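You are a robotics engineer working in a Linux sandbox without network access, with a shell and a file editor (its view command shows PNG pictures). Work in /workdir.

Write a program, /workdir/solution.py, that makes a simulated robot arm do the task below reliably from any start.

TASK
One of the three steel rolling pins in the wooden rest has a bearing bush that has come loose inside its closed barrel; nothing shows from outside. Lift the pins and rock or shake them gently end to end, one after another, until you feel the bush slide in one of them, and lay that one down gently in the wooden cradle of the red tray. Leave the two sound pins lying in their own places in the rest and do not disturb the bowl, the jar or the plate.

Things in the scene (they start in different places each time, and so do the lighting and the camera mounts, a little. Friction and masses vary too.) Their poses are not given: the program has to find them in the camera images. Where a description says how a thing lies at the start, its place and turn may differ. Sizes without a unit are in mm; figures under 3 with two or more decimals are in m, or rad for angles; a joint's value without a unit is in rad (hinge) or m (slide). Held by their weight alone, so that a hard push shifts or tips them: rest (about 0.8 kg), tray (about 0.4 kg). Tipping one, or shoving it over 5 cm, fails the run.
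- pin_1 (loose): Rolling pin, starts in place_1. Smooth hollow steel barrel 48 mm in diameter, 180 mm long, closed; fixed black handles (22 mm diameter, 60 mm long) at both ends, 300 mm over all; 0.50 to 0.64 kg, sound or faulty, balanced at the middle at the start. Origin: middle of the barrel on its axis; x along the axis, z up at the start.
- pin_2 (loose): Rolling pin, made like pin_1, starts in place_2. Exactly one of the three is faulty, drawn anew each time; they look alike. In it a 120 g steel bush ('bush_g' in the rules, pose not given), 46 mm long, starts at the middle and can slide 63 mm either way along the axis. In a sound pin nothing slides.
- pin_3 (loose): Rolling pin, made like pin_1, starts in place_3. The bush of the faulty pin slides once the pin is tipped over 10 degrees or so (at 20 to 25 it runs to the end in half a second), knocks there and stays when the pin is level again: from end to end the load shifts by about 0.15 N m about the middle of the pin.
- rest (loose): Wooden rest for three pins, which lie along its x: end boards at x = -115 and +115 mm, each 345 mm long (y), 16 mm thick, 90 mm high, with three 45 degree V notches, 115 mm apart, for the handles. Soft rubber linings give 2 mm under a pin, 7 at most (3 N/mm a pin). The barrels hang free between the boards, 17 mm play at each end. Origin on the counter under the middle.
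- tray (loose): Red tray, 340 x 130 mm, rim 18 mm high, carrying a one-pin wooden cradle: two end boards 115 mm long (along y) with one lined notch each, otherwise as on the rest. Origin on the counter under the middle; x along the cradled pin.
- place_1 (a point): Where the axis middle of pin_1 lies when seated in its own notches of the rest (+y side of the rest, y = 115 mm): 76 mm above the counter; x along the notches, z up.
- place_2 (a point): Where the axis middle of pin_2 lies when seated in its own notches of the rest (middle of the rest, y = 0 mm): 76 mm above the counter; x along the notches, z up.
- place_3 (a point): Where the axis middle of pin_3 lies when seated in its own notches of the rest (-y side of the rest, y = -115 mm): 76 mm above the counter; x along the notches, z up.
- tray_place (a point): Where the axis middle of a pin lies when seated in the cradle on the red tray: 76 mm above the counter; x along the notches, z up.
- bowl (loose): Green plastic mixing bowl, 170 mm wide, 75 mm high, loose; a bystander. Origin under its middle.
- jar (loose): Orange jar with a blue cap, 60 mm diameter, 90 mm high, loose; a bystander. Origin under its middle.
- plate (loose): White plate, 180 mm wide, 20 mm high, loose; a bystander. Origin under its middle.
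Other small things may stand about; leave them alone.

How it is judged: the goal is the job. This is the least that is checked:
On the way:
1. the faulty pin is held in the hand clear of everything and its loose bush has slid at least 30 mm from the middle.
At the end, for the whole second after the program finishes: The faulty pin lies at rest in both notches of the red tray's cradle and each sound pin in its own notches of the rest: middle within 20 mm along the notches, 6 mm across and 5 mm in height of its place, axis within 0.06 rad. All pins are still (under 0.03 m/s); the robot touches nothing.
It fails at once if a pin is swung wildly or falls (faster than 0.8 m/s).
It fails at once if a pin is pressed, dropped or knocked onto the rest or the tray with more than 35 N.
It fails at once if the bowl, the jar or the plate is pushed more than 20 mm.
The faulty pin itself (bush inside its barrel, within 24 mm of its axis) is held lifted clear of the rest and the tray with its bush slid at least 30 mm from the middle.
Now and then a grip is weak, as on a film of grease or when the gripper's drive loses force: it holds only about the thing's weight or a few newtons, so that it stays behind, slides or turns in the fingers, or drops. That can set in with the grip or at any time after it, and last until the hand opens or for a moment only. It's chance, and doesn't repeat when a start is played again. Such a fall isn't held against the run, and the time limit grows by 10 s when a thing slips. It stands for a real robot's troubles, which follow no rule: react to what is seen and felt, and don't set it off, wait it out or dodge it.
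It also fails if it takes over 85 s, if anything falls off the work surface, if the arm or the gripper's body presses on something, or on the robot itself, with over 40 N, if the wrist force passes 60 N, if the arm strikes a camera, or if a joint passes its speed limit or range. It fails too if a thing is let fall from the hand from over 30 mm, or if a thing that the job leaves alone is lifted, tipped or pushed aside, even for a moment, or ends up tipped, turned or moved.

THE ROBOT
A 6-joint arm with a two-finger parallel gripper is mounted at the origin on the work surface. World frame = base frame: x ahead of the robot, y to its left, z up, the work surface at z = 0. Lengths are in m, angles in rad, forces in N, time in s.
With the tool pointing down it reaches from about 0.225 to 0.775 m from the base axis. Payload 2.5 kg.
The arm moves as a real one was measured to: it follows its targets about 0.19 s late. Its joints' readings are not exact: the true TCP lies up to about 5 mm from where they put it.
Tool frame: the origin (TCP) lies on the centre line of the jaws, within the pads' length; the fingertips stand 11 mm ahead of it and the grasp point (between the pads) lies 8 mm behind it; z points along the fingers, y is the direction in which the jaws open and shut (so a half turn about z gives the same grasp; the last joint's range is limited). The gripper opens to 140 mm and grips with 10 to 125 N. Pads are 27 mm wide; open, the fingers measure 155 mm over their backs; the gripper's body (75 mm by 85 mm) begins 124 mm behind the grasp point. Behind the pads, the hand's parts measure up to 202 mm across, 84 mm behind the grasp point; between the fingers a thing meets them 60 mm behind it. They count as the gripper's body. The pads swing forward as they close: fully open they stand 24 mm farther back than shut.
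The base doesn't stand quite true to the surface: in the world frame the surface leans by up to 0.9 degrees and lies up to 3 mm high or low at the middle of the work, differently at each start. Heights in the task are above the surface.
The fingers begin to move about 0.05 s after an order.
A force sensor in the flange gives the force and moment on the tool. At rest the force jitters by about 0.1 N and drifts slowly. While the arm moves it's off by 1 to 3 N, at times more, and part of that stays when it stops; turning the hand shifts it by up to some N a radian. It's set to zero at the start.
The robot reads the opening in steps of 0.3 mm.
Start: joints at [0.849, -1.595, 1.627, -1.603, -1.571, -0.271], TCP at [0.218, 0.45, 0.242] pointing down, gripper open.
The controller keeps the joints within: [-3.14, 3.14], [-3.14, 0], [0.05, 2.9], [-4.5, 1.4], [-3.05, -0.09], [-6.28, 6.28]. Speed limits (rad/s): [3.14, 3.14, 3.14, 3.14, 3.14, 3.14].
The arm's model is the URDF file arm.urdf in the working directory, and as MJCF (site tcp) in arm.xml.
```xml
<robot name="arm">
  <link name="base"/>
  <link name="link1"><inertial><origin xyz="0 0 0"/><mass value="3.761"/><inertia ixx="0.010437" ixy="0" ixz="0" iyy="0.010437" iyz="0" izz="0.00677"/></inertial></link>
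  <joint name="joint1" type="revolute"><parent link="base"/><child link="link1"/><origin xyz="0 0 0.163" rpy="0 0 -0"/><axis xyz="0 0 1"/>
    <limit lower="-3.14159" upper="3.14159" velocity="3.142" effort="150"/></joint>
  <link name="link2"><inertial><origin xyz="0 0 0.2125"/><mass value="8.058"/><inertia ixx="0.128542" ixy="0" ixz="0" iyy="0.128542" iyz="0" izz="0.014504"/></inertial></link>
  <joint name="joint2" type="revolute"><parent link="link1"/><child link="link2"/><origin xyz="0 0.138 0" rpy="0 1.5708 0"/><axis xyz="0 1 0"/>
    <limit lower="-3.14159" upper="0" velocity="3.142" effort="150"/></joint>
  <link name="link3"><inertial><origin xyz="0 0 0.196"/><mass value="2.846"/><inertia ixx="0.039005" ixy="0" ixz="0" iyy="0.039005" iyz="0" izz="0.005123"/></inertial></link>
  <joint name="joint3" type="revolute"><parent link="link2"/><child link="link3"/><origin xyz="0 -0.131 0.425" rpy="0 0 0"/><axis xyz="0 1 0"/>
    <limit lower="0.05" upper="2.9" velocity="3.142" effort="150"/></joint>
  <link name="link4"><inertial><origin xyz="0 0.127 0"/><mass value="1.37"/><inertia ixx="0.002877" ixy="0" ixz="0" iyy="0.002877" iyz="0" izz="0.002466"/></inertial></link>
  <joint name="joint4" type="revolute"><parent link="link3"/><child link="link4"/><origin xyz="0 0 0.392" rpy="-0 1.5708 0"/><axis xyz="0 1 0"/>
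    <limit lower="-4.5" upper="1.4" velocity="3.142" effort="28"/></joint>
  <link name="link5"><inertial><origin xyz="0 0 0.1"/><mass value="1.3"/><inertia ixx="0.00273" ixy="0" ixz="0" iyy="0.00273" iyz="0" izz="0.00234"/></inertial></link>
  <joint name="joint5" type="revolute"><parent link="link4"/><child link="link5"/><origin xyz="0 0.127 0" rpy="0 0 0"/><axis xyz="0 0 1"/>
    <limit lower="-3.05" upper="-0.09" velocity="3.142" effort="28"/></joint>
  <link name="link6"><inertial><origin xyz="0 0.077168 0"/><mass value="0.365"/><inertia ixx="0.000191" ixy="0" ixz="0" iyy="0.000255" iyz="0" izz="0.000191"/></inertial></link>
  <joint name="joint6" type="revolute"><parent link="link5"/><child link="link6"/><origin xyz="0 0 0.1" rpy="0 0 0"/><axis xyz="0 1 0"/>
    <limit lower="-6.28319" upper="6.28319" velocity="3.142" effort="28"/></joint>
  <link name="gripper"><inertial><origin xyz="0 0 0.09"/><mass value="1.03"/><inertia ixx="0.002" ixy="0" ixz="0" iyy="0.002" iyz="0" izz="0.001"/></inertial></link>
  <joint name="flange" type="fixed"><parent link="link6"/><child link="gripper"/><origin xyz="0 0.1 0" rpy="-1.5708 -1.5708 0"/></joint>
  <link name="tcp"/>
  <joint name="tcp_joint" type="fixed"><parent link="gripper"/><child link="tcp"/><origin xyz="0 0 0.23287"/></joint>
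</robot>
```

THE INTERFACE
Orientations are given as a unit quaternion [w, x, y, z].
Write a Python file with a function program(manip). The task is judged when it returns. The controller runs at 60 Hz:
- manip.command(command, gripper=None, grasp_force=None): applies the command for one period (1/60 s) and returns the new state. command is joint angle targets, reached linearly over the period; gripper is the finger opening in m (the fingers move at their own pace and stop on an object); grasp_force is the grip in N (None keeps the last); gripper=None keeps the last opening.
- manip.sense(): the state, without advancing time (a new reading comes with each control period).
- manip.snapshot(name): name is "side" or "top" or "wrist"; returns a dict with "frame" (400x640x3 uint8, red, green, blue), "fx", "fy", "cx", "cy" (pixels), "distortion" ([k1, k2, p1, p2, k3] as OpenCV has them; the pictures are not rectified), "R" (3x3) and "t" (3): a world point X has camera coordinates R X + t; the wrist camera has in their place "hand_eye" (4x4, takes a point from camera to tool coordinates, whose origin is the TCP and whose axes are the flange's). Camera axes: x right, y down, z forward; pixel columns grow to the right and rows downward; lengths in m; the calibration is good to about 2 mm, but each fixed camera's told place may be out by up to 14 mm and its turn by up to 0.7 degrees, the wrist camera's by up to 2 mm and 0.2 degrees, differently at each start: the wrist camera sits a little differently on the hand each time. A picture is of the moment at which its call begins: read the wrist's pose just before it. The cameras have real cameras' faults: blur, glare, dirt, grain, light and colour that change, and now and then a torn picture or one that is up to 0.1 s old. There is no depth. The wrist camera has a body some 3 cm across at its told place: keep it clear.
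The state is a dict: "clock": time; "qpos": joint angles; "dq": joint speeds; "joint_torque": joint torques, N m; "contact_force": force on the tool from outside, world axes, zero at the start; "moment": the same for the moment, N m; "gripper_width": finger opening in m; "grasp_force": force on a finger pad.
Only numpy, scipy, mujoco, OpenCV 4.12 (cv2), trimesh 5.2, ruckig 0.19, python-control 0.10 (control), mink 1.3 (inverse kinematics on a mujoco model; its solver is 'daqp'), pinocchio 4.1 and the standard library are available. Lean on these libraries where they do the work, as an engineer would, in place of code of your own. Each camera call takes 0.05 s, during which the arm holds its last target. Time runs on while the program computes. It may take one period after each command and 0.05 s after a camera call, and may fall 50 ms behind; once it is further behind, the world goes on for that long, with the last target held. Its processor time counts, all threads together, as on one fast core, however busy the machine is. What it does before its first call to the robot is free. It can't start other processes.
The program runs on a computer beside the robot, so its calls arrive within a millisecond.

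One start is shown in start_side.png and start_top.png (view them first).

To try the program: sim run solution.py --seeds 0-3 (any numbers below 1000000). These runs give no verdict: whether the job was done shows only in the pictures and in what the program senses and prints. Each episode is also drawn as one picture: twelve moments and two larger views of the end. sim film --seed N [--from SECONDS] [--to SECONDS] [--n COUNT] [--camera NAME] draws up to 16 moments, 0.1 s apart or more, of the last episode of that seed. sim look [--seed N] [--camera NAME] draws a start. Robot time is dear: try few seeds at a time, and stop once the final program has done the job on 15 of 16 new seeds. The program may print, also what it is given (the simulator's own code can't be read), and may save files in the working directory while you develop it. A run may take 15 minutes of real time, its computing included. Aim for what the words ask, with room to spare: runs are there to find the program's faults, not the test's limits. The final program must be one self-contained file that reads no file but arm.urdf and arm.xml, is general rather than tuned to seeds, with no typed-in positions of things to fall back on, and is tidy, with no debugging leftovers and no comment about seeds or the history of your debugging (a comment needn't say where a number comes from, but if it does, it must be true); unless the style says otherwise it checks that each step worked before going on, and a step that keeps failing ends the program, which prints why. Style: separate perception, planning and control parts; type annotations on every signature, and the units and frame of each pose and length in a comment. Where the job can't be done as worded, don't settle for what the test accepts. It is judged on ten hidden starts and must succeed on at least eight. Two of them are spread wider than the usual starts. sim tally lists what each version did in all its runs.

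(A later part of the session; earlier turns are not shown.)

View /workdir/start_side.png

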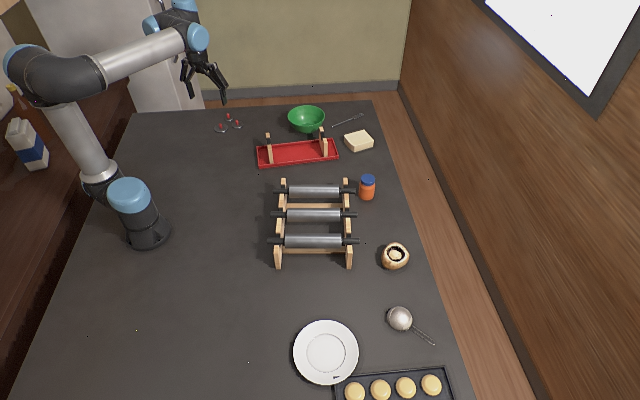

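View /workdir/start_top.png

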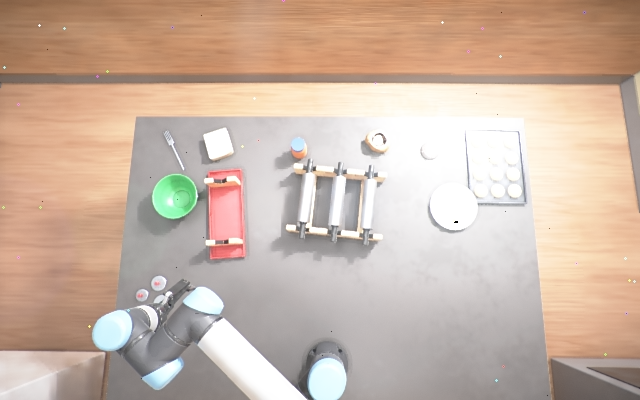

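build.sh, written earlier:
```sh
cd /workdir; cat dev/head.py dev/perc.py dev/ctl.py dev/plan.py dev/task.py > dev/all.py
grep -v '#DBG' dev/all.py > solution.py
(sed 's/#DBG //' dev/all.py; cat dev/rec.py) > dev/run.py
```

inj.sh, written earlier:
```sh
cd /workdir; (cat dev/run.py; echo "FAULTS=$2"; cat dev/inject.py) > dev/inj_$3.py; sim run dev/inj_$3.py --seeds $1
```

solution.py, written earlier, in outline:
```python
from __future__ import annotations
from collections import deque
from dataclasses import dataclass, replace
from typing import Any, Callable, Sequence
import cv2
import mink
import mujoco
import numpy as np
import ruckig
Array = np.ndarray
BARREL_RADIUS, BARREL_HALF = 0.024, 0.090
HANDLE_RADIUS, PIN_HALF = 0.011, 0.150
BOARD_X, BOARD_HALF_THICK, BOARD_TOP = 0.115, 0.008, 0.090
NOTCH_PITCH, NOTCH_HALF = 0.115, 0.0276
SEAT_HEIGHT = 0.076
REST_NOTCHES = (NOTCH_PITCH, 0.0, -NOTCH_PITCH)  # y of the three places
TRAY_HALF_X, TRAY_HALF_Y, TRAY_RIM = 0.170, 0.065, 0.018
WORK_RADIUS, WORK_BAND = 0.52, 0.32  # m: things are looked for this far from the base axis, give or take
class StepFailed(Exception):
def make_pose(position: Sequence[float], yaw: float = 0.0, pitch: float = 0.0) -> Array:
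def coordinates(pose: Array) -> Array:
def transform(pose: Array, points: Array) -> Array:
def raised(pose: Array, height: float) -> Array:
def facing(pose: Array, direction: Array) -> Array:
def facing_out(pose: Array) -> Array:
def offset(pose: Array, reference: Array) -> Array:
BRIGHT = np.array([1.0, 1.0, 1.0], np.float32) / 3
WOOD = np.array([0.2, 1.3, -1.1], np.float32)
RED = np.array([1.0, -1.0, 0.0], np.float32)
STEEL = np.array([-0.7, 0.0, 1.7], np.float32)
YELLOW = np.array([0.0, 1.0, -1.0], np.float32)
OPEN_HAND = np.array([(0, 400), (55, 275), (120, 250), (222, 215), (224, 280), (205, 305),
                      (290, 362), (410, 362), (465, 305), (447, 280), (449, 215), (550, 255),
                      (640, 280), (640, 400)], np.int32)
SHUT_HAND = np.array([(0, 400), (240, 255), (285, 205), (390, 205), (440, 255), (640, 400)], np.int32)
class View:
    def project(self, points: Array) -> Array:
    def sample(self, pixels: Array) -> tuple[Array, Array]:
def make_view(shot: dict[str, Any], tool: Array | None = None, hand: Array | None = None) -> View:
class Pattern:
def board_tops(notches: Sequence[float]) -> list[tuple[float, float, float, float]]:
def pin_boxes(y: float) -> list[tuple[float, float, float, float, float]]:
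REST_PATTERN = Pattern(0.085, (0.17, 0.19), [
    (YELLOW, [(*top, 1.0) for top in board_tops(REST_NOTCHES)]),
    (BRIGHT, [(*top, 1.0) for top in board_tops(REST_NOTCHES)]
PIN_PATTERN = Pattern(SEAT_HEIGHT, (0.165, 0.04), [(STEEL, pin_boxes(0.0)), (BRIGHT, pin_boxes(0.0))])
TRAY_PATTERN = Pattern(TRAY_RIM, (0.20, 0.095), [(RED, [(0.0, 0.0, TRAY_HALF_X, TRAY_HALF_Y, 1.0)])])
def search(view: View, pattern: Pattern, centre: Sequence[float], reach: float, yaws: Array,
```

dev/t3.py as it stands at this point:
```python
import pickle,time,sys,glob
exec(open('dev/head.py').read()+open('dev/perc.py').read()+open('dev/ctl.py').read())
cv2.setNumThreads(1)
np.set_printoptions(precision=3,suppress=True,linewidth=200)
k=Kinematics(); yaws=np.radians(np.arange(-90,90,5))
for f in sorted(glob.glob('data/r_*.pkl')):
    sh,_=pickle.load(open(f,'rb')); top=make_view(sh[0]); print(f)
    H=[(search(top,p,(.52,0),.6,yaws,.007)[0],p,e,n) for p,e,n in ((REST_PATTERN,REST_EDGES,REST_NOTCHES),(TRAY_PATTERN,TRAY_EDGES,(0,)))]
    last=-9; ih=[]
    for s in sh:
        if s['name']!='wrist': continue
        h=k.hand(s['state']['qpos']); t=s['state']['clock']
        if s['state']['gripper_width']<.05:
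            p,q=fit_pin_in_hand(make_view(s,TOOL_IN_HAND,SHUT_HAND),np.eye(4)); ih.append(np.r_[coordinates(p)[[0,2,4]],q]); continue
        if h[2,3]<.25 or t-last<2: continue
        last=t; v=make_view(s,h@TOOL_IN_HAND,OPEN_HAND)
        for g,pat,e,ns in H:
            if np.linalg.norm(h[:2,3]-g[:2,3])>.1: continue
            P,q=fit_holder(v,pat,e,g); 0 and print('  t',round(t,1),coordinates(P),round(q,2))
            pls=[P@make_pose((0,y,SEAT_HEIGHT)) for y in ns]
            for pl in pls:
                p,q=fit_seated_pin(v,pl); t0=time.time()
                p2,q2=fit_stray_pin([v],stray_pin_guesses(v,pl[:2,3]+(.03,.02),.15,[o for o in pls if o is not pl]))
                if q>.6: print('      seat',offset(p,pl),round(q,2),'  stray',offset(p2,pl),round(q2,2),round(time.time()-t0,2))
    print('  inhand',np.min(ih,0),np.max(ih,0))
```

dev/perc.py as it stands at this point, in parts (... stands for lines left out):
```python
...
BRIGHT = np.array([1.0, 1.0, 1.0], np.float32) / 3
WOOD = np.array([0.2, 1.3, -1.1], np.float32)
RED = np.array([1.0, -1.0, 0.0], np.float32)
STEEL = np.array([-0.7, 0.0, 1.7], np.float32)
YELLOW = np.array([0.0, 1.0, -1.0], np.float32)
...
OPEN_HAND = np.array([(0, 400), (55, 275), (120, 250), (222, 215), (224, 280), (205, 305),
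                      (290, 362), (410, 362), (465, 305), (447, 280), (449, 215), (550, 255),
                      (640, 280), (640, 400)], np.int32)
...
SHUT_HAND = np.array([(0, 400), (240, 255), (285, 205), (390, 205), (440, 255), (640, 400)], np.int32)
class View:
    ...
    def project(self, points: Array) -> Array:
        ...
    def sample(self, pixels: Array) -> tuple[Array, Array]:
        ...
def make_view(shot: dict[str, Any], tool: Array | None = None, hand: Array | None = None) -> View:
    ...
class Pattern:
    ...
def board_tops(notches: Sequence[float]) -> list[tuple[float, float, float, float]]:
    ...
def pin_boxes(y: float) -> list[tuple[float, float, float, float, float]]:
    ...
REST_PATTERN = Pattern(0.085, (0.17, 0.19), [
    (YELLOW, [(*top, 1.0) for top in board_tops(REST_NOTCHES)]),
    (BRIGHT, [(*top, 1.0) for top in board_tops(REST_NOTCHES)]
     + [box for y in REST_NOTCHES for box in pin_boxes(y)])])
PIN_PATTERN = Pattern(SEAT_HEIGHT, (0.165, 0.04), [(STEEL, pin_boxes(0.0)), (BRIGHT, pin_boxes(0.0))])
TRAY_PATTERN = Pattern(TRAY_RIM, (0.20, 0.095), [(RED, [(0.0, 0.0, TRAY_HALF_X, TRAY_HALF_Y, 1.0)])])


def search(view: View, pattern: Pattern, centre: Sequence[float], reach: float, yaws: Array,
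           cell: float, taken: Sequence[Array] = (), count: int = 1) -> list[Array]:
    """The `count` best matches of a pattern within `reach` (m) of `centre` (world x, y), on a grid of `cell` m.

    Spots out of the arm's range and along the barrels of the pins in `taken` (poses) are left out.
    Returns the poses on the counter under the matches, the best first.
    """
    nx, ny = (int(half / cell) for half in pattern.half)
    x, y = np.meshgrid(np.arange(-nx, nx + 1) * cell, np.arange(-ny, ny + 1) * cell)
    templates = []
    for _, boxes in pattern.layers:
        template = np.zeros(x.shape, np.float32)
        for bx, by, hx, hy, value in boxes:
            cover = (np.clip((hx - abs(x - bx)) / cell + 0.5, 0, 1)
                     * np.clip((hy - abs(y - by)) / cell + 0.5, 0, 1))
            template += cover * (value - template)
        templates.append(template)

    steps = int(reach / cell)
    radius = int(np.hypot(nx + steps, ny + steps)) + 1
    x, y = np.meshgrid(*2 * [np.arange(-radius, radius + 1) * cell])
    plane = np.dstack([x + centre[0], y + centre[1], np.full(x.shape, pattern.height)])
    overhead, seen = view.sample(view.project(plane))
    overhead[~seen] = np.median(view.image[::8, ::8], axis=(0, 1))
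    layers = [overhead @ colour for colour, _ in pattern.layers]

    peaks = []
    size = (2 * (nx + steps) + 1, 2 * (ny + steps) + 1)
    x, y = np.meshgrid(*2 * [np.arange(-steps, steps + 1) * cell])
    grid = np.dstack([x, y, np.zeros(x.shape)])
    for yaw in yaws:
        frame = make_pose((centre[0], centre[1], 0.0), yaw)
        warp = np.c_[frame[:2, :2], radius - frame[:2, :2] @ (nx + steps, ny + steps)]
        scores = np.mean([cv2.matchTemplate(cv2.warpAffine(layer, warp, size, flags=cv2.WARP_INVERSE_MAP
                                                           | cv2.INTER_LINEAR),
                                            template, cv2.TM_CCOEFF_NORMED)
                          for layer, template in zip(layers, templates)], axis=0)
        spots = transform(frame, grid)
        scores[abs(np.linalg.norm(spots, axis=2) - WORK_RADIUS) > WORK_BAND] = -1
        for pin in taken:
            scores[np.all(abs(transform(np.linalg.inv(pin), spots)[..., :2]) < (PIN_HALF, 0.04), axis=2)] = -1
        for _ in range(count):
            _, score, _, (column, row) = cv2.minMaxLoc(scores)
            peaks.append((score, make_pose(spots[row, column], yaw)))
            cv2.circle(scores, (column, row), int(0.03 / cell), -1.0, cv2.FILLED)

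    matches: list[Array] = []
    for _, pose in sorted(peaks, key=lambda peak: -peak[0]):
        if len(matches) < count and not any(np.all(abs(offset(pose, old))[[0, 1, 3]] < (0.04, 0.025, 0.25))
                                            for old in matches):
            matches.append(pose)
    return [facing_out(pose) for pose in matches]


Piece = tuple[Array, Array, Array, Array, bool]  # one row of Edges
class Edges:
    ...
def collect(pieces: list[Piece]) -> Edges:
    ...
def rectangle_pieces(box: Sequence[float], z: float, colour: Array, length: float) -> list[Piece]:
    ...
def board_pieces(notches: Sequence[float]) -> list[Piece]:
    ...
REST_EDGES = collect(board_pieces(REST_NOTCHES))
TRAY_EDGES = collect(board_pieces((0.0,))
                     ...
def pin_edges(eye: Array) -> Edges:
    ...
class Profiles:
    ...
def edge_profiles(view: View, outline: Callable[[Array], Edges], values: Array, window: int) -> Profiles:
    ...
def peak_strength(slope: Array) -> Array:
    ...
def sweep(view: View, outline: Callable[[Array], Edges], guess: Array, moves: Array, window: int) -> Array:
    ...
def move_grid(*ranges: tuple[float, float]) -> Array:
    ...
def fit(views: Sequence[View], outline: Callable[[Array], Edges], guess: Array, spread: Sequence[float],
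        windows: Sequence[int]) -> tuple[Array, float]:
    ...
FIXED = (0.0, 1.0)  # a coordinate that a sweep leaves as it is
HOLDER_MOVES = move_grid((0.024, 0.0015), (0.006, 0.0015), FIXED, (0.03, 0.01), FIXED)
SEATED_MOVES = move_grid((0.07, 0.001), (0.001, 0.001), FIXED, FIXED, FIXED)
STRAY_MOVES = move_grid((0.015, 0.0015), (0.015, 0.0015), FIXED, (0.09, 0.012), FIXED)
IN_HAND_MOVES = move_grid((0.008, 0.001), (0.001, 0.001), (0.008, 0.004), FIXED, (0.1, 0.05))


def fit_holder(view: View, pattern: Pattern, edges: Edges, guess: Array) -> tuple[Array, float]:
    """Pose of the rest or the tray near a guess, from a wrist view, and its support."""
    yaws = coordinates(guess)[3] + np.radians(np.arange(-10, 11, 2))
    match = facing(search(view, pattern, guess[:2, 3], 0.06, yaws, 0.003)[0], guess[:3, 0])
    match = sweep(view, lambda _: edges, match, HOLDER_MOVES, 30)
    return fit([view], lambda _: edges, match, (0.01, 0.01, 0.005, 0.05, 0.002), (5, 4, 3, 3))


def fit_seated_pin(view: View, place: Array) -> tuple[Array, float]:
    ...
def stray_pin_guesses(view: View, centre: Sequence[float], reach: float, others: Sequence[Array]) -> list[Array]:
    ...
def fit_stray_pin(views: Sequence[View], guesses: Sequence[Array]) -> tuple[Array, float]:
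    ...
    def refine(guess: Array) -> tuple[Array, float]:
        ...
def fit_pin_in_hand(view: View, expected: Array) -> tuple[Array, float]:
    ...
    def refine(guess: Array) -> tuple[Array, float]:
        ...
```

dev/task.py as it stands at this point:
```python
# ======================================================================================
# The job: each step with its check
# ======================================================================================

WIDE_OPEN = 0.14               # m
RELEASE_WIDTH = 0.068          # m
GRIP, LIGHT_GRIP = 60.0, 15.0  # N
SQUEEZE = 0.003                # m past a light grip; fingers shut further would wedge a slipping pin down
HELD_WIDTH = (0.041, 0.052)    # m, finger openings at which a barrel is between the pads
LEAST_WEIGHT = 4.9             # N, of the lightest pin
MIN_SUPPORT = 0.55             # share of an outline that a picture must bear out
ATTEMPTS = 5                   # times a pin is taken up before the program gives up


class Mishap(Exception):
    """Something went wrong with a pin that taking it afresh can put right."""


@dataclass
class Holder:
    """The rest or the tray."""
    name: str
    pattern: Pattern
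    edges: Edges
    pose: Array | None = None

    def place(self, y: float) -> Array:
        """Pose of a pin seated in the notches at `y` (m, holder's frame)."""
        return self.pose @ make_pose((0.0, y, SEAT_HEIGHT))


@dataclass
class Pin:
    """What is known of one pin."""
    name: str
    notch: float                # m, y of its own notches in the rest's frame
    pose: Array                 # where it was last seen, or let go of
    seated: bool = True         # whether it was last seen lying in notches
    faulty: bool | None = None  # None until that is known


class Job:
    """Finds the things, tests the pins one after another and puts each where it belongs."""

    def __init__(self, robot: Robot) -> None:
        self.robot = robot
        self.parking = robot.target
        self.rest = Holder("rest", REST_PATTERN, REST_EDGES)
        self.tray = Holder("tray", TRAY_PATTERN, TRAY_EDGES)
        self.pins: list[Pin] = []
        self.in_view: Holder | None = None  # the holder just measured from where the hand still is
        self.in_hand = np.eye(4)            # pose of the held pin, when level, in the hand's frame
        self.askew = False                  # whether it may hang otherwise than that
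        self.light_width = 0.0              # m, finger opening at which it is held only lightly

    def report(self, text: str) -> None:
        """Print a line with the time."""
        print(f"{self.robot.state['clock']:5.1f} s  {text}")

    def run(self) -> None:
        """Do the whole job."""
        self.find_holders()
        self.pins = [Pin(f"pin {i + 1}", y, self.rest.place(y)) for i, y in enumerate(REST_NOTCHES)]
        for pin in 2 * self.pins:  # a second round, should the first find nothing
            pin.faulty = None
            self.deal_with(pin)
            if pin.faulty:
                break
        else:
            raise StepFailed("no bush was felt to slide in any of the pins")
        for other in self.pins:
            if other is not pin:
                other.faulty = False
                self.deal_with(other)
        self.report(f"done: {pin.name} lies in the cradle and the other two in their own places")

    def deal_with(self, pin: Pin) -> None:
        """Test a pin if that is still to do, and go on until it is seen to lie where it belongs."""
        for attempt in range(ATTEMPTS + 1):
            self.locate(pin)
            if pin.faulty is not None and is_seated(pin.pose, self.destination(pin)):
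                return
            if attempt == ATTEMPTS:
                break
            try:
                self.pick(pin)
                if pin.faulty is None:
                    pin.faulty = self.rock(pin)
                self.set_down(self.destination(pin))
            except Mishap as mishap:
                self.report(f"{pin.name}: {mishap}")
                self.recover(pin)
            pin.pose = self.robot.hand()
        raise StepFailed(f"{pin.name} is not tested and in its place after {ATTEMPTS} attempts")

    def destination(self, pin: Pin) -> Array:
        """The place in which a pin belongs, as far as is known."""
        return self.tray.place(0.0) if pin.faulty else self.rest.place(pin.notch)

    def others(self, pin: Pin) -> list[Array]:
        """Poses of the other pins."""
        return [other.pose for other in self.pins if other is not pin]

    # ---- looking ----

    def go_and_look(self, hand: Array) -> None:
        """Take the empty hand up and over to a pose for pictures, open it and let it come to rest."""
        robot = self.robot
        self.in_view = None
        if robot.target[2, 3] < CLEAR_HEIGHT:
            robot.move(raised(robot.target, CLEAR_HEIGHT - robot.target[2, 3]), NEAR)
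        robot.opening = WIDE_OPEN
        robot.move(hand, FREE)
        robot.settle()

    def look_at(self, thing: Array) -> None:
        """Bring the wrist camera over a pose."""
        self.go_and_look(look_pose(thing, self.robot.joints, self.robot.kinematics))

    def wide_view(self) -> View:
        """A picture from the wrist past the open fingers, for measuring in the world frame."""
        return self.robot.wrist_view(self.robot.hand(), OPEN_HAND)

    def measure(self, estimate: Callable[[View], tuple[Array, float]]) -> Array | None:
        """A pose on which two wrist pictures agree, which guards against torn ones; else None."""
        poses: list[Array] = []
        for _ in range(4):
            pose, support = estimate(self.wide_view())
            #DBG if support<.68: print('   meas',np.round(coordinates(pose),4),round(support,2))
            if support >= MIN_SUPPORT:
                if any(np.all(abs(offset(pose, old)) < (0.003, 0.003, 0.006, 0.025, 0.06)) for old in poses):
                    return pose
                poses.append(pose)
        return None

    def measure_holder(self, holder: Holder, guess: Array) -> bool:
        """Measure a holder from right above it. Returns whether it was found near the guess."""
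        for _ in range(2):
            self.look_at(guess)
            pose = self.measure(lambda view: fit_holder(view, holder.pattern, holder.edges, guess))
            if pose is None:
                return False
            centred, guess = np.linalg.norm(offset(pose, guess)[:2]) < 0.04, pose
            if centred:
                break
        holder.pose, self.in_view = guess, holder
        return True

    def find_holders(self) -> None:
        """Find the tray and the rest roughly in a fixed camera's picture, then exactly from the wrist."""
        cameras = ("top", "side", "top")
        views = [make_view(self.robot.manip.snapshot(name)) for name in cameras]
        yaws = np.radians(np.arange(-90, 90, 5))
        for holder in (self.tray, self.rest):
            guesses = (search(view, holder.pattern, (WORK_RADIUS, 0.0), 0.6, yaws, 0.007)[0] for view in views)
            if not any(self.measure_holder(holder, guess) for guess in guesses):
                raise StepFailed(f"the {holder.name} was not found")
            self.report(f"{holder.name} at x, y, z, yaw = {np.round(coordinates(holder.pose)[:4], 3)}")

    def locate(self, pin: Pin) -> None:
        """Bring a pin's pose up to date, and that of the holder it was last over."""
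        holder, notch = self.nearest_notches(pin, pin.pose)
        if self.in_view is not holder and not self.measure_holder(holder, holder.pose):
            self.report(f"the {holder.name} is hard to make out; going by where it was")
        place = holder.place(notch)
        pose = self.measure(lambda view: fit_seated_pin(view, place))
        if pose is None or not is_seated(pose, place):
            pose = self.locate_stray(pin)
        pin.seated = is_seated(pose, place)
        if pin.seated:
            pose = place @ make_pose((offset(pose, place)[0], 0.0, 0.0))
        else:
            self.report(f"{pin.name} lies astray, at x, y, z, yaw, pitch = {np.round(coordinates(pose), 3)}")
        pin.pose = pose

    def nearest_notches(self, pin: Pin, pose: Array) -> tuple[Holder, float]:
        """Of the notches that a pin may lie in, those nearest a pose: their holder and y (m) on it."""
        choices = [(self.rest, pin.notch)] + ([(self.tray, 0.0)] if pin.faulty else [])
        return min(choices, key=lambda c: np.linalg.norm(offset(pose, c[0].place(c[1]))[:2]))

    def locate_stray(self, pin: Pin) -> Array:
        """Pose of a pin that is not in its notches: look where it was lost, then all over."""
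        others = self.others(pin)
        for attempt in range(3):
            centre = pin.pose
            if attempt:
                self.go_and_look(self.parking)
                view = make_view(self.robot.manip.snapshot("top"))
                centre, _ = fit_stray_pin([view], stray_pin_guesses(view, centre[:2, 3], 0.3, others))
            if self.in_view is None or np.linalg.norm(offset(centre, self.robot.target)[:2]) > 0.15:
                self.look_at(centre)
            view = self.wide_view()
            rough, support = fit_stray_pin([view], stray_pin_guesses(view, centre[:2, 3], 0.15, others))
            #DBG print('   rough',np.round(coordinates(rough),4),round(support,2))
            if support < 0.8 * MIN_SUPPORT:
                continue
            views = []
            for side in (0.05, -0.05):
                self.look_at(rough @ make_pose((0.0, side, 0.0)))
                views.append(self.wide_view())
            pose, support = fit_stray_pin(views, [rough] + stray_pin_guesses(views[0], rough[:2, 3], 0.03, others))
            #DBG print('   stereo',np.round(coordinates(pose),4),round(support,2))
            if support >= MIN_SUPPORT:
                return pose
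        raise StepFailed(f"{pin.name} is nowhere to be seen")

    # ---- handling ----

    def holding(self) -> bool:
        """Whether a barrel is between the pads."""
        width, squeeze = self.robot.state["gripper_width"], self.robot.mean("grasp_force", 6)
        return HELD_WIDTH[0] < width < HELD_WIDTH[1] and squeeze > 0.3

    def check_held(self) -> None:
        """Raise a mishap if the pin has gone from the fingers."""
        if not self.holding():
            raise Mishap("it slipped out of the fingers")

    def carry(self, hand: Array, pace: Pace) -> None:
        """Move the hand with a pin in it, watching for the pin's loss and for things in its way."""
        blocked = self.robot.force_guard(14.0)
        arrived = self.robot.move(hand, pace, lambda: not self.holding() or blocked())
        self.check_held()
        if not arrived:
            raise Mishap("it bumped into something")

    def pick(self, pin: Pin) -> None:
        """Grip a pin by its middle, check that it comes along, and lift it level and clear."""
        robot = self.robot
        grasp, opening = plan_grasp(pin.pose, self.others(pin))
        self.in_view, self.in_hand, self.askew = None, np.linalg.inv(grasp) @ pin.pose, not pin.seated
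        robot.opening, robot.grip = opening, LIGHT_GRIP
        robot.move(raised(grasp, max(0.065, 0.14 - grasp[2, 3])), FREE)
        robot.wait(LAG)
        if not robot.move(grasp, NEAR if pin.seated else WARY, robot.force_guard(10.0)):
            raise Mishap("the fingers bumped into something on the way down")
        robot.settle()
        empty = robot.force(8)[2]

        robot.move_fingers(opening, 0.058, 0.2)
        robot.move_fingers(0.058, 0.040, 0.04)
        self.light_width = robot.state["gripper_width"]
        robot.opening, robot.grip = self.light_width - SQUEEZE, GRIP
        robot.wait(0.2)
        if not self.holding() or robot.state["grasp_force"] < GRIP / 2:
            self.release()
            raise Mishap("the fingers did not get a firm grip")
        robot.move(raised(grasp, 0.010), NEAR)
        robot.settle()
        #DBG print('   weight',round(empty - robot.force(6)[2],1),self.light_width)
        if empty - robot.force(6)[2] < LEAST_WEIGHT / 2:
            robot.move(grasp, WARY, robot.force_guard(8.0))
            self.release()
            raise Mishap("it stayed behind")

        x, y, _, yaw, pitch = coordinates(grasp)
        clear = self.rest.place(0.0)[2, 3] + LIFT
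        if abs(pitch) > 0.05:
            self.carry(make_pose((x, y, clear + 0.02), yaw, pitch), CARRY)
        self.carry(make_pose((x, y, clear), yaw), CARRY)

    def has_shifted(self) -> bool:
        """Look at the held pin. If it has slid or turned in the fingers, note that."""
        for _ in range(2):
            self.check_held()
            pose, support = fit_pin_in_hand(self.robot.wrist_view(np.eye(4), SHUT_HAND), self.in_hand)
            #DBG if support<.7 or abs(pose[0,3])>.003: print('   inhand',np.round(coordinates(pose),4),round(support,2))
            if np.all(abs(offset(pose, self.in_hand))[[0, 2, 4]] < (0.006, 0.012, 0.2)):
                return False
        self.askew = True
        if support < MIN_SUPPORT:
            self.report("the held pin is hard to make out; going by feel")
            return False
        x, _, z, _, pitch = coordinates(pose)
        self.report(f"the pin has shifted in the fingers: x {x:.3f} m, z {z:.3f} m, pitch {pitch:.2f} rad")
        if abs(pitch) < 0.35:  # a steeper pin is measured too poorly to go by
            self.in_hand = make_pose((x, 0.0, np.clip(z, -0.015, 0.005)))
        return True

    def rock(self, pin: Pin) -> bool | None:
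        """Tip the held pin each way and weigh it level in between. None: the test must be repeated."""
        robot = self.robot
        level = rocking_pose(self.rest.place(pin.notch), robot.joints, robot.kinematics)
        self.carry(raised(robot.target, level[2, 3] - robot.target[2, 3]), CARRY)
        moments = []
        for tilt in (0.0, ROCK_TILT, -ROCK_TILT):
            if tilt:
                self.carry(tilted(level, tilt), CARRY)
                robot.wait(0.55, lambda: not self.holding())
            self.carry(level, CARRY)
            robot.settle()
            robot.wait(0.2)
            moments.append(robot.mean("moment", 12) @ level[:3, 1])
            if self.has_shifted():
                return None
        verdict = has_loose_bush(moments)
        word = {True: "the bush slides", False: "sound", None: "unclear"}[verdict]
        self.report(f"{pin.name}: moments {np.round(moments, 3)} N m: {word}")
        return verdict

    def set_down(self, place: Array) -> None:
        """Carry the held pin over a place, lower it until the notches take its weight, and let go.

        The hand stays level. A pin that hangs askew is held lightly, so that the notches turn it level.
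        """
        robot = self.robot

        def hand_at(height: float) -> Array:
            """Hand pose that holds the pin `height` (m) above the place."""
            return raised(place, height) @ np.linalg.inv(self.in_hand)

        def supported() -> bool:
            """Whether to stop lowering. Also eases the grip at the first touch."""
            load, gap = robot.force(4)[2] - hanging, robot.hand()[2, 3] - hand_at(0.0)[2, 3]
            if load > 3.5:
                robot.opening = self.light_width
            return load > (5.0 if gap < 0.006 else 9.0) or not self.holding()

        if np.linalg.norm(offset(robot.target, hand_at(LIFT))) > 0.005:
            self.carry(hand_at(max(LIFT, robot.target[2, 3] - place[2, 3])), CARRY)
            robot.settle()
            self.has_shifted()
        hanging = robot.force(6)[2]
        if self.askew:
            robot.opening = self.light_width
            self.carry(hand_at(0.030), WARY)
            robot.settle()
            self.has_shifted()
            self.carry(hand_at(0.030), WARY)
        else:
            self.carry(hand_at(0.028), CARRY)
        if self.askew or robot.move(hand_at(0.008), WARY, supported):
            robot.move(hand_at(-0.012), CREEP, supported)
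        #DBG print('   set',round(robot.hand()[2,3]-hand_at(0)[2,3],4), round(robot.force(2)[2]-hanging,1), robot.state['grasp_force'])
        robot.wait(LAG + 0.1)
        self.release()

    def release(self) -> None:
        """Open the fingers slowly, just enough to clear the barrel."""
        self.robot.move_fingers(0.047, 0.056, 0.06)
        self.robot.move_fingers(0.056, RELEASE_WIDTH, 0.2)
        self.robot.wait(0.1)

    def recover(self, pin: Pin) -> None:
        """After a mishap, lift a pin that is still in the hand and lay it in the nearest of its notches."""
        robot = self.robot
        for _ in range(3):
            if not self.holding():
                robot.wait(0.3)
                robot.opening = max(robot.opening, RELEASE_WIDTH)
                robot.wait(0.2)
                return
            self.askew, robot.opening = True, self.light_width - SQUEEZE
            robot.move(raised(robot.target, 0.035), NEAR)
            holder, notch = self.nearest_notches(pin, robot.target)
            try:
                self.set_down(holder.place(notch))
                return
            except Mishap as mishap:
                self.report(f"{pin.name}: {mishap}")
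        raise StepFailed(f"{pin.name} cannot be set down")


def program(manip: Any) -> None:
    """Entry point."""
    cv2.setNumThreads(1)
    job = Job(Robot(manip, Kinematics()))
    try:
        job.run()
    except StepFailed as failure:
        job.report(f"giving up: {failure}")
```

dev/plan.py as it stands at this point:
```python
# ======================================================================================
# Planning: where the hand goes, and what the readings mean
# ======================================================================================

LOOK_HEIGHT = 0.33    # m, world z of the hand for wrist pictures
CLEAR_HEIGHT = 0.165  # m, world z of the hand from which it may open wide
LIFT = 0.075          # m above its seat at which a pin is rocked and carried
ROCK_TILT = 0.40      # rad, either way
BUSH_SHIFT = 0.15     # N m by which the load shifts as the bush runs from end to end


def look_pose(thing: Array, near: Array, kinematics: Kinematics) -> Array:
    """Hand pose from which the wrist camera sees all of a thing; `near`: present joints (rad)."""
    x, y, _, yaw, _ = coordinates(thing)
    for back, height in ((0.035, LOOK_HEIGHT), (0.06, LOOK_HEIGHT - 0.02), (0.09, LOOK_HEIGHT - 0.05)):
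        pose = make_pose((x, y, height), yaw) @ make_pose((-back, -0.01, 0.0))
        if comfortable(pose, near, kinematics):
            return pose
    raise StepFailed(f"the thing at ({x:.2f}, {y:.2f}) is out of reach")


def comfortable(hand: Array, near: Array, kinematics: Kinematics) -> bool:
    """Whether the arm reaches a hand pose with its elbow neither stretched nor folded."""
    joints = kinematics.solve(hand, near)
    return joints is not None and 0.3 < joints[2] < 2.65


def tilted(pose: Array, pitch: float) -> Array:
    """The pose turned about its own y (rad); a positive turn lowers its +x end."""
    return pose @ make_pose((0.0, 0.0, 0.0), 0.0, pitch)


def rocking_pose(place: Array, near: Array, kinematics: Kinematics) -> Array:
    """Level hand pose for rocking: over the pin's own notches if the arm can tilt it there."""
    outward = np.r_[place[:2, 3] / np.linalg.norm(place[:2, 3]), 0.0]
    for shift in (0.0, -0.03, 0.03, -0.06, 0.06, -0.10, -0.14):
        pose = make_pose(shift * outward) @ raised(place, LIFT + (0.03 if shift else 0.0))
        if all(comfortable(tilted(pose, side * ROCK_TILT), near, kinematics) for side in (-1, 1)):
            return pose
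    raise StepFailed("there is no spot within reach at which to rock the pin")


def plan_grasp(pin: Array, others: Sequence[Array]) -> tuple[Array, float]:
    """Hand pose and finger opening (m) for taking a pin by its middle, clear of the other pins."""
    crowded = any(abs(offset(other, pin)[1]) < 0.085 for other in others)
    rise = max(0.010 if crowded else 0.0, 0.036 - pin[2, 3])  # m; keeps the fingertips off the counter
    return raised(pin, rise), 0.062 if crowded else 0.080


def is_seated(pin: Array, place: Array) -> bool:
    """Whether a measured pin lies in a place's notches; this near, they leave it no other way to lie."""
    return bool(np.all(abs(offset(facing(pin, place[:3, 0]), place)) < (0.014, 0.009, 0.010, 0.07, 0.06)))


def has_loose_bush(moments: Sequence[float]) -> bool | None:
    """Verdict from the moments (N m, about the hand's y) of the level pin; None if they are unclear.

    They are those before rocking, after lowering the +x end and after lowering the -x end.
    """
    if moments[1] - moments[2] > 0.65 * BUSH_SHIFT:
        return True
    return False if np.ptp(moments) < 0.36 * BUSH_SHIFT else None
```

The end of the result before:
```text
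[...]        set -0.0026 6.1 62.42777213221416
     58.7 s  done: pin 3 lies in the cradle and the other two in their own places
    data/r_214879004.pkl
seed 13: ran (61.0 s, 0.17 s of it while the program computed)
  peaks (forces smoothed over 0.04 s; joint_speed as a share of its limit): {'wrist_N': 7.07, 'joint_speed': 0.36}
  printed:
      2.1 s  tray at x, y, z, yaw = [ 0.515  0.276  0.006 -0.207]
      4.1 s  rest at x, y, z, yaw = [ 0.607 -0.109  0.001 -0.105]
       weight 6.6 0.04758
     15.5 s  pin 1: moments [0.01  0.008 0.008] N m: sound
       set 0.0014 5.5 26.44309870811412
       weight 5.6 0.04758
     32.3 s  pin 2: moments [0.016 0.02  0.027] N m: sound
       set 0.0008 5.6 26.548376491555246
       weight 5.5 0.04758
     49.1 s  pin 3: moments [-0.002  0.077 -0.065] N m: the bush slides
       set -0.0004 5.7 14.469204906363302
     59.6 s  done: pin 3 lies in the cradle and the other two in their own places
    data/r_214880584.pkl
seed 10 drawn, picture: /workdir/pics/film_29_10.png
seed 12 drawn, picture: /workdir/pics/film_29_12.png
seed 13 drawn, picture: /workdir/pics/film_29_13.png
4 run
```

```bash
cd /workdir; python -c "
import pickle,cv2,numpy as np
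sh,_=pickle.load(open('data/r_214789263.pkl','rb')); I=[s['frame'][...,::-1] for s in sh]
cv2.imwrite('m.png',np.hstack(I))"; for s in $(seq 100 139); do sim look --seed $s --camera top; done > looks.txt; tail -2 looks.txt
```

View /workdir/m.png

```text
picture: /workdir/pics/look_46.png
picture: /workdir/pics/look_47.png
```

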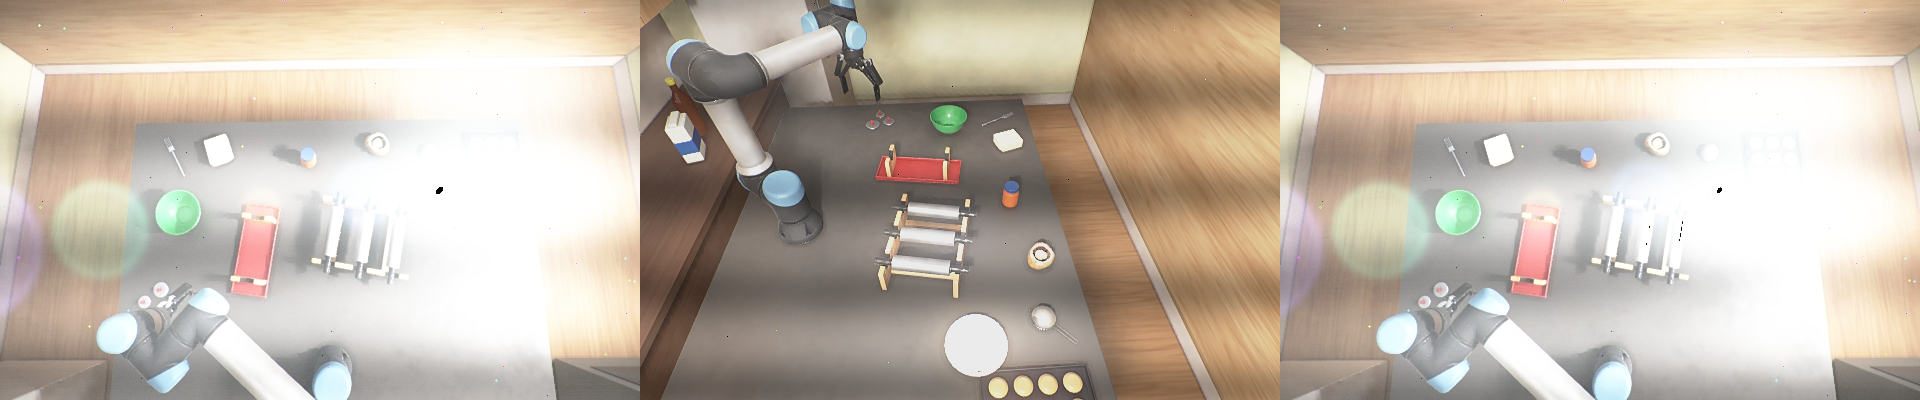

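```bash
cd /workdir; python - <<'E'
s=open('dev/perc.py').read()
a=s.index("        scores = np.mean([cv2.matchTemplate"); b=s.index("        spots = transform")
s=s[:a]+'''        turned = [cv2.warpAffine(layer, warp, size, flags=cv2.WARP_INVERSE_MAP | cv2.INTER_LINEAR)
                  for layer in layers]
        scores = np.mean([correlate(*pair) for pair in zip(turned, templates)], axis=0)
'''+s[b:]
s=s.replace('''def search(''','''def correlate(image: Array, template: Array) -> Array:
    """Normalised correlation at each shift of a template, held down where the image is flat, as in glare."""
    rows, columns = template.shape
    mean, square = (cv2.blur(layer, (columns, rows), anchor=(0, 0))[:1 - rows, :1 - columns]
                    for layer in (image, image * image))
    contrast = np.sqrt(np.maximum(square - mean * mean, 0) + 5.0 ** 2)
    return cv2.matchTemplate(image, template, cv2.TM_CCOEFF) / (contrast * template.std() * template.size)


def search(''',1)
s=s.replace('''def fit_holder(''','''def holder_guesses(top: View, side: View, pattern: Pattern) -> list[Array]:
    """Rough poses at which the fixed cameras may see the rest or the tray, those they agree on first."""
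    yaws = np.radians(np.arange(-90, 90, 5))
    from_top, from_side = (search(view, pattern, (WORK_RADIUS, 0.0), 0.6, yaws, 0.007, count=2)
                           for view in (top, side))
    agreed = [a for a in from_top if any(np.all(abs(offset(a, b))[[0, 1, 3]] < (0.05, 0.05, 0.2)) for b in from_side)]
    return agreed + [from_top[0], from_side[0], from_top[1], from_side[1]]


def fit_holder(''',1)
open('dev/perc.py','w').write(s)
s=open('dev/task.py').read()
a=s.index('        cameras = ("top"'); b=s.index('            self.report(f"{holder.name} at')
s=s[:a]+'''        robot = self.robot
        views = [make_view(robot.manip.snapshot(name)) for name in ("top", "side")]
        for holder in (self.tray, self.rest):
            if not any(look_pose(guess, robot.joints, robot.kinematics) is not None
                       and self.measure_holder(holder, guess) for guess in holder_guesses(*views, holder.pattern)):
                raise StepFailed(f"the {holder.name} was not found")
'''+s[b:]
s=s.replace('''        self.go_and_look(look_pose(thing, self.robot.joints, self.robot.kinematics))
''','''        hand = look_pose(thing, self.robot.joints, self.robot.kinematics)
        if hand is None:
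            raise StepFailed(f"the camera cannot be brought over {np.round(thing[:2, 3], 2)}")
        self.go_and_look(hand)
''')
open('dev/task.py','w').write(s)
s=open('dev/plan.py').read()
s=s.replace('''kinematics: Kinematics) -> Array:
    """Hand pose from which the wrist camera sees all of a thing; `near`: present joints (rad)."""''','''kinematics: Kinematics) -> Array | None:
    """Hand pose from which the wrist camera sees all of a thing, if there is one; `near`: joints now (rad)."""''')
s=s.replace('''    raise StepFailed(f"the thing at ({x:.2f}, {y:.2f}) is out of reach")''','    return None')
open('dev/plan.py','w').write(s)
E
sh dev/build.sh; cat > dev/t6.py <<'E'
import sys,glob,pickle,time; sys.path.insert(0,'.')
from solution import *
cv2.setNumThreads(1)
np.set_printoptions(precision=2,suppress=True)
seen=set(); yaws=np.radians(np.arange(-90,90,5))
for f in sorted(glob.glob('data/*.pkl')):
    sh=pickle.load(open(f,'rb'))[0]
    if sh[1]['name']!='side' or tuple(sh[0]['t']) in seen: continue
    seen.add(tuple(sh[0]['t'])); V=[make_view(s) for s in sh[:2]]; t=time.time(); o=[]
    for p in (TRAY_PATTERN,REST_PATTERN):
        g=holder_guesses(*V,p); o+=[len(g)-4,coordinates(g[-4])[[0,1,3]],coordinates(g[-3])[[0,1,3]]]
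    print(*o,round(time.time()-t,2))
ims=[]
for l in open('looks.txt'):
    im=cv2.imread(l.split()[-1]); v=make_view(dict(sh[0],frame=im[...,::-1].copy()))
    for p,c in ((TRAY_PATTERN,(255,255,0)),(REST_PATTERN,(0,255,0))):
        g=search(v,p,(.52,0),.6,yaws,.007)[0]; hx,hy=p.half
        cv2.polylines(im,[v.project(transform(g,np.array([(a*hx,b*hy,p.height) for a,b in((1,1),(1,-1),(-1,-1),(-1,1))]))).astype(np.int32)],True,c)
    ims.append(im[100:320,140:500])
cv2.imwrite('m.png',np.vstack([np.hstack(ims[i:i+5]) for i in range(0,40,5)]))
E
python dev/t6.py
```

View /workdir/m.png

```text
1 [ 0.53  0.22 -0.09] [ 0.55  0.21 -0.09] 2 [ 0.57 -0.16  0.  ] [ 0.58 -0.17  0.  ] 0.32
1 [0.48 0.21 0.  ] [ 0.5   0.17 -0.09] 2 [ 0.54 -0.13  0.17] [ 0.55 -0.17  0.17] 0.32
2 [ 0.59  0.27 -0.17] [ 0.59  0.28 -0.17] 1 [ 0.6  -0.13 -0.17] [ 0.6  -0.13 -0.17] 0.3
1 [ 0.55  0.17 -0.17] [ 0.56  0.17 -0.09] 2 [ 0.61 -0.19 -0.17] [ 0.61 -0.19 -0.17] 0.3
2 [ 0.52  0.18 -0.17] [ 0.52  0.19 -0.17] 2 [ 0.61 -0.16 -0.09] [ 0.62 -0.17 -0.09] 0.3
2 [ 0.42  0.35 -0.09] [ 0.44  0.36 -0.09] 1 [ 0.42 -0.05 -0.09] [ 0.43 -0.03 -0.09] 0.32
2 [0.48 0.36 0.17] [0.47 0.37 0.09] 1 [ 0.53 -0.02 -0.09] [ 0.53 -0.01 -0.09] 0.3
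2 [ 0.57  0.35 -0.09] [ 0.57  0.33 -0.09] 1 [0.57 0.02 0.09] [0.56 0.   0.09] 0.31
1 [ 0.41  0.28 -0.17] [ 0.42  0.28 -0.09] 1 [ 0.45 -0.13 -0.17] [ 0.46 -0.12 -0.17] 0.3
2 [0.56 0.19 0.09] [0.55 0.21 0.09] 1 [ 0.62 -0.17 -0.17] [ 0.62 -0.16 -0.17] 0.3
2 [ 0.44  0.16 -0.17] [ 0.42  0.15 -0.09] 2 [ 0.46 -0.16 -0.17] [ 0.45 -0.17 -0.09] 0.29
2 [ 0.53  0.29 -0.17] [ 0.5   0.28 -0.17] 1 [ 0.62 -0.09 -0.09] [ 0.6  -0.1  -0.09] 0.29
```

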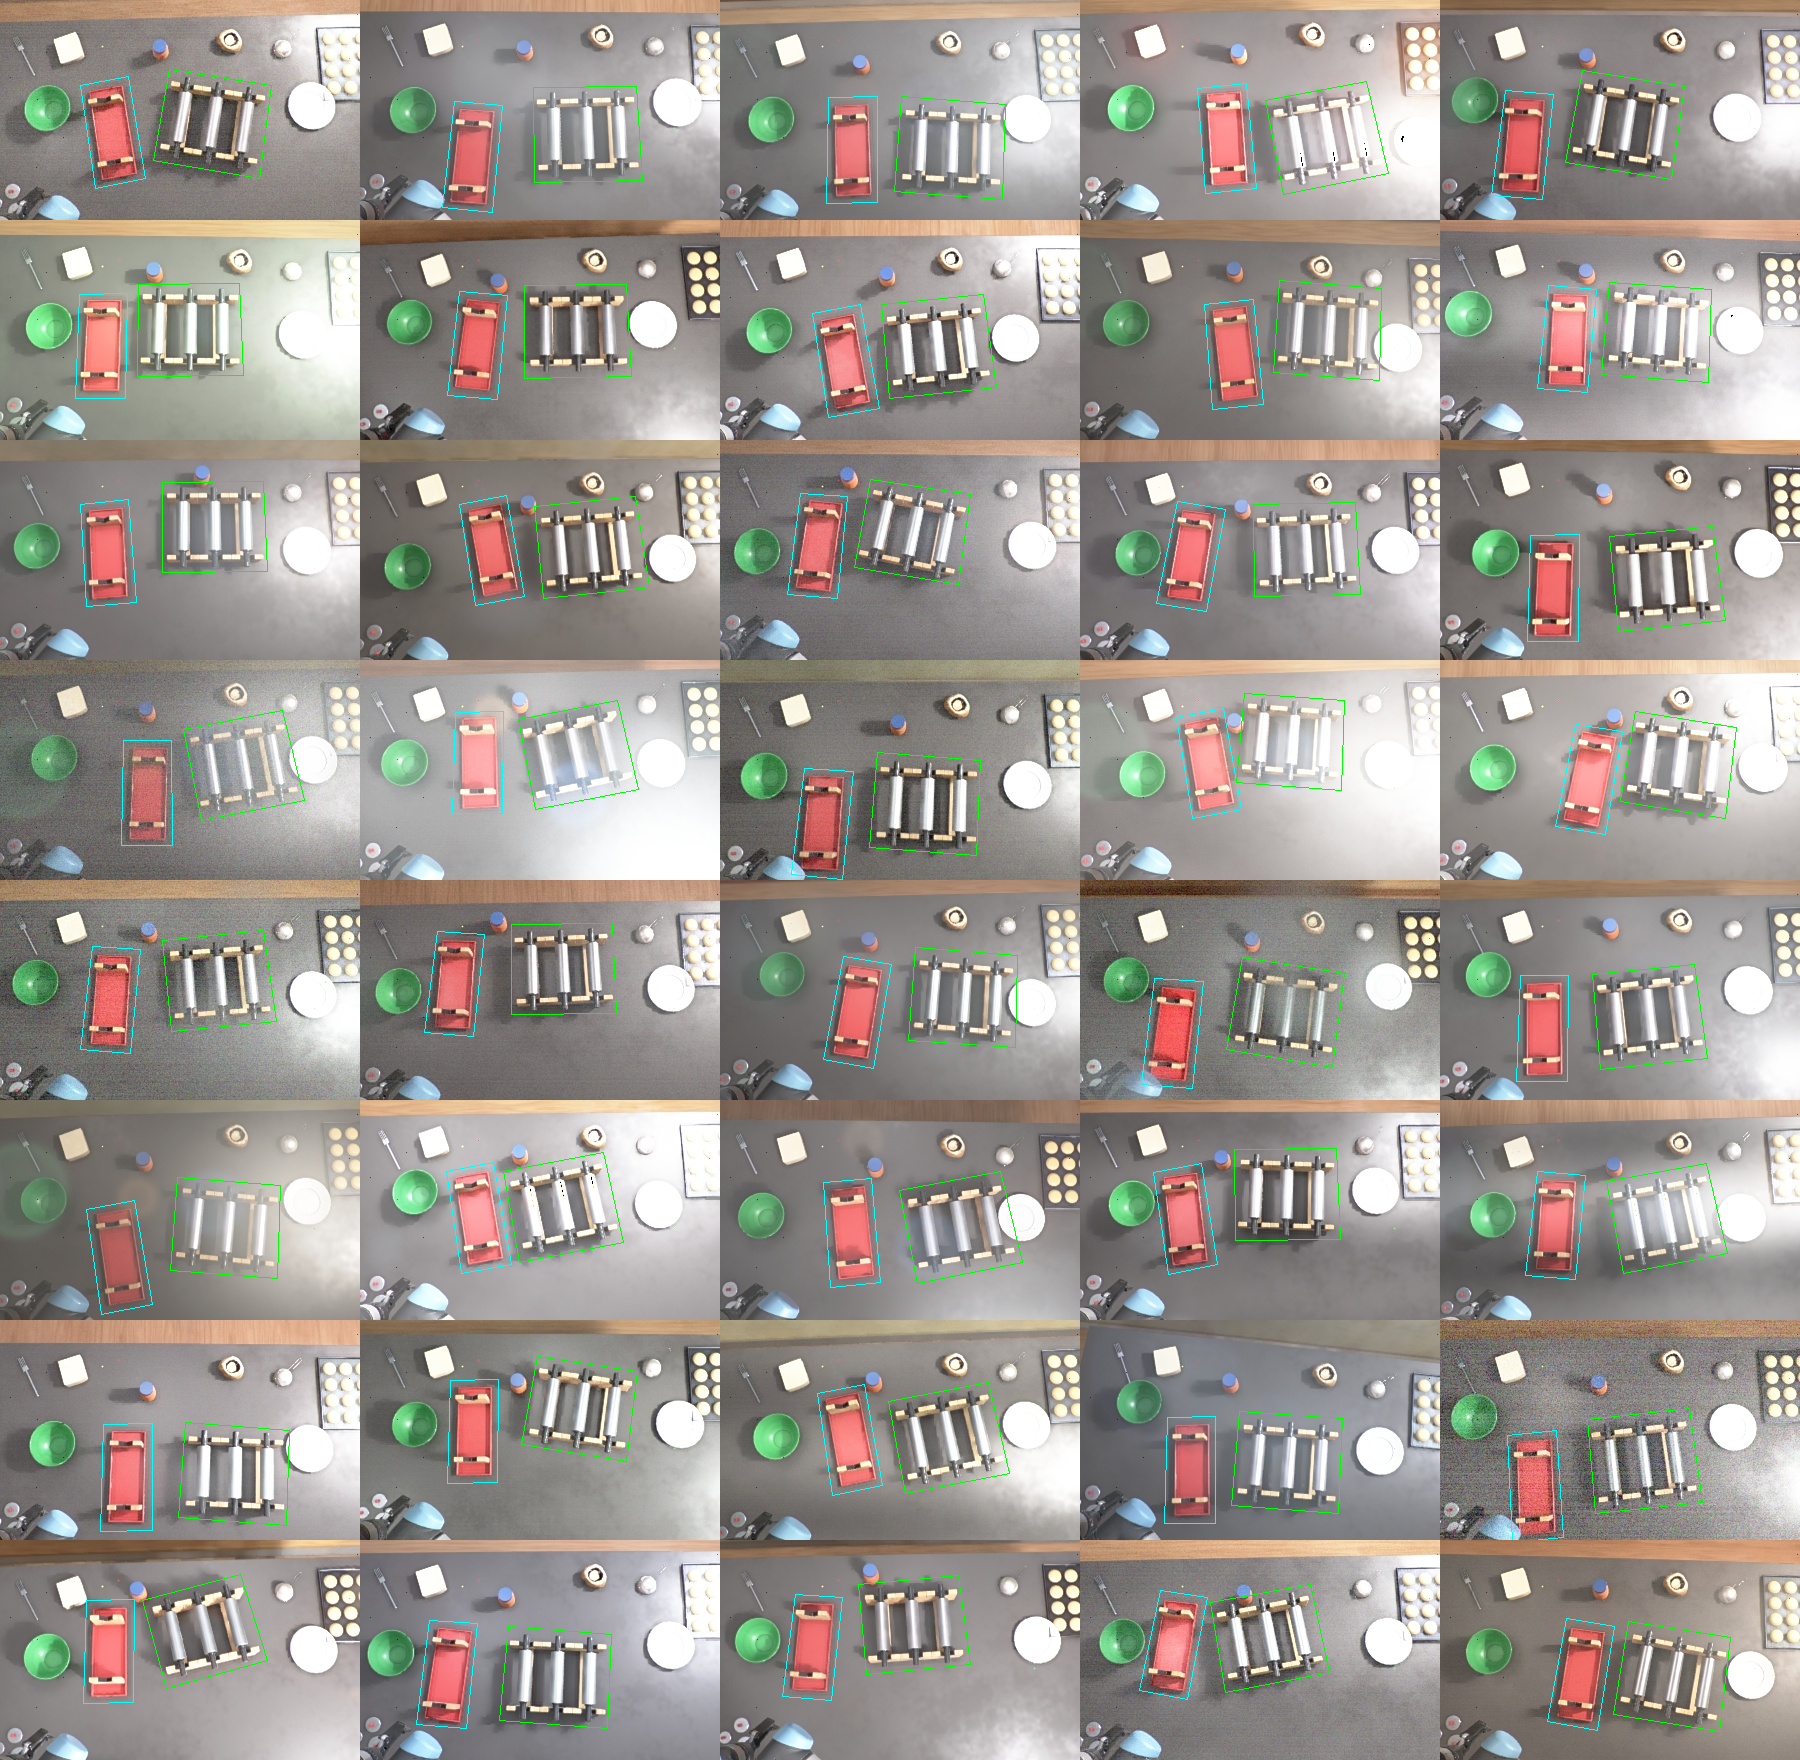

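```bash
cd /workdir; sed -i 's/guess\[:2, 3\], 0.06, yaws, 0.003)/guess[:2, 3], 0.125, yaws, 0.004)/' dev/perc.py; sh dev/build.sh
sh dev/inj.sh 12 "[(16.15,16.6,.056)];REST_NOTCHES=REST_NOTCHES[::-1]" a > a.txt & sh dev/inj.sh 10 "[(16.65,17.1,.056)]" b > b.txt & sh dev/inj.sh 5 "[(7.0,8.5,.04798)]" c >c.txt & sim run dev/run.py --seeds 11 > d.txt; wait; cat a.txt b.txt c.txt d.txt
```

```text
seed 12: ran (41.08 s, 1.85 s of it while the program computed)
  peaks (forces smoothed over 0.04 s; joint_speed as a share of its limit): {'wrist_N': 9.06, 'joint_speed': 0.33}
  printed:
      2.1 s  tray at x, y, z, yaw = [ 0.437  0.155  0.003 -0.163]
      4.0 s  rest at x, y, z, yaw = [ 0.465 -0.174  0.003 -0.138]
       weight 5.0 0.04758
     15.6 s  pin 1: moments [-0.079  0.039 -0.124] N m: the bush slides
     16.5 s  pin 1: it slipped out of the fingers
       meas [ 0.4448 -0.2871  0.0785 -0.1391 -0.0001] 0.38
       meas [ 0.4626 -0.2899  0.0781 -0.139  -0.0001] 0.36
       meas [ 0.4449 -0.2867  0.0786 -0.1392 -0.0001] 0.4
       meas [ 0.4627 -0.2895  0.0782 -0.139  -0.0001] 0.37
       rough [ 0.4455 -0.2368  0.1026 -0.1483  0.0014] 0.9
       stereo [ 0.4456 -0.2368  0.104  -0.1452 -0.0053] 0.88
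     21.7 s  pin 1 lies astray, at x, y, z, yaw, pitch = [ 0.446 -0.237  0.104 -0.145 -0.005]
       weight 5.8 0.048494999999999996
       set -0.0021 5.4 12.331698462367058
     39.8 s  done: pin 1 lies in the cradle and the other two in their own places
    data/r_215113501.pkl
seed 12 drawn, picture: /workdir/pics/film_31_12.png
1 run
seed 10: stopped at 28.44 s: the force at the wrist passed 60 N (28.44 s, 1.93 s of it while the program computed)
  peaks (forces smoothed over 0.04 s; joint_speed as a share of its limit): {'wrist_N': 64.85, 'joint_speed': 0.37}
  printed:
      2.1 s  tray at x, y, z, yaw = [0.558 0.189 0.005 0.13 ]
      4.1 s  rest at x, y, z, yaw = [ 0.623 -0.178 -0.001 -0.148]
       weight 5.5 0.04758
     15.7 s  pin 1: moments [ 0.019  0.11  -0.048] N m: the bush slides
     17.0 s  pin 1: it slipped out of the fingers
       meas [0.5675 0.2129 0.0811 0.1448 0.0005] 0.28
       meas [0.5675 0.2128 0.0811 0.1448 0.0005] 0.27
       meas [0.5675 0.2128 0.0811 0.1448 0.0005] 0.28
       meas [0.5675 0.2128 0.0811 0.1448 0.0005] 0.27
       rough [0.5875 0.1092 0.0264 0.1537 0.0102] 0.84
       stereo [0.5876 0.1088 0.0245 0.1522 0.0178] 0.84
     22.4 s  pin 1 lies astray, at x, y, z, yaw, pitch = [0.588 0.109 0.024 0.152 0.018]
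    data/r_215092483.pkl
seed 10 drawn, picture: /workdir/pics/film_33_10.png
1 run
seed 5: ran (32.92 s, 0.3 s of it while the program computed)
  peaks (forces smoothed over 0.04 s; joint_speed as a share of its limit): {'wrist_N': 8.01, 'joint_speed': 0.36}
  printed:
      2.1 s  tray at x, y, z, yaw = [ 0.529  0.179  0.004 -0.191]
      4.2 s  rest at x, y, z, yaw = [ 0.619 -0.17  -0.004 -0.098]
      7.6 s  pin 1: the fingers did not get a firm grip
       weight 6.7 0.04758
     22.1 s  pin 1: moments [-0.192 -0.101 -0.294] N m: the bush slides
       set -0.0029 5.5 62.65737414995044
     31.6 s  done: pin 1 lies in the cradle and the other two in their own places
    data/r_215094664.pkl
seed 5 drawn, picture: /workdir/pics/film_32_5.png
1 run
seed 11: ran (44.1 s, 0.3 s of it while the program computed)
  peaks (forces smoothed over 0.04 s; joint_speed as a share of its limit): {'wrist_N': 7.38, 'joint_speed': 0.36}
  printed:
      2.1 s  tray at x, y, z, yaw = [ 0.425  0.273 -0.001 -0.157]
      4.2 s  rest at x, y, z, yaw = [ 0.46  -0.131 -0.003 -0.197]
       weight 6.4 0.04758
     15.9 s  pin 1: moments [-0.026 -0.012 -0.023] N m: sound
       set 0.0011 5.7 26.570074007686344
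       weight 6.0 0.04758
     32.5 s  pin 2: moments [-0.016  0.051 -0.088] N m: the bush slides
       set -0.0016 6.0 62.44392804452218
     42.8 s  done: pin 2 lies in the cradle and the other two in their own places
    data/r_215112472.pkl
seed 11 drawn, picture: /workdir/pics/film_30_11.png
1 run
```

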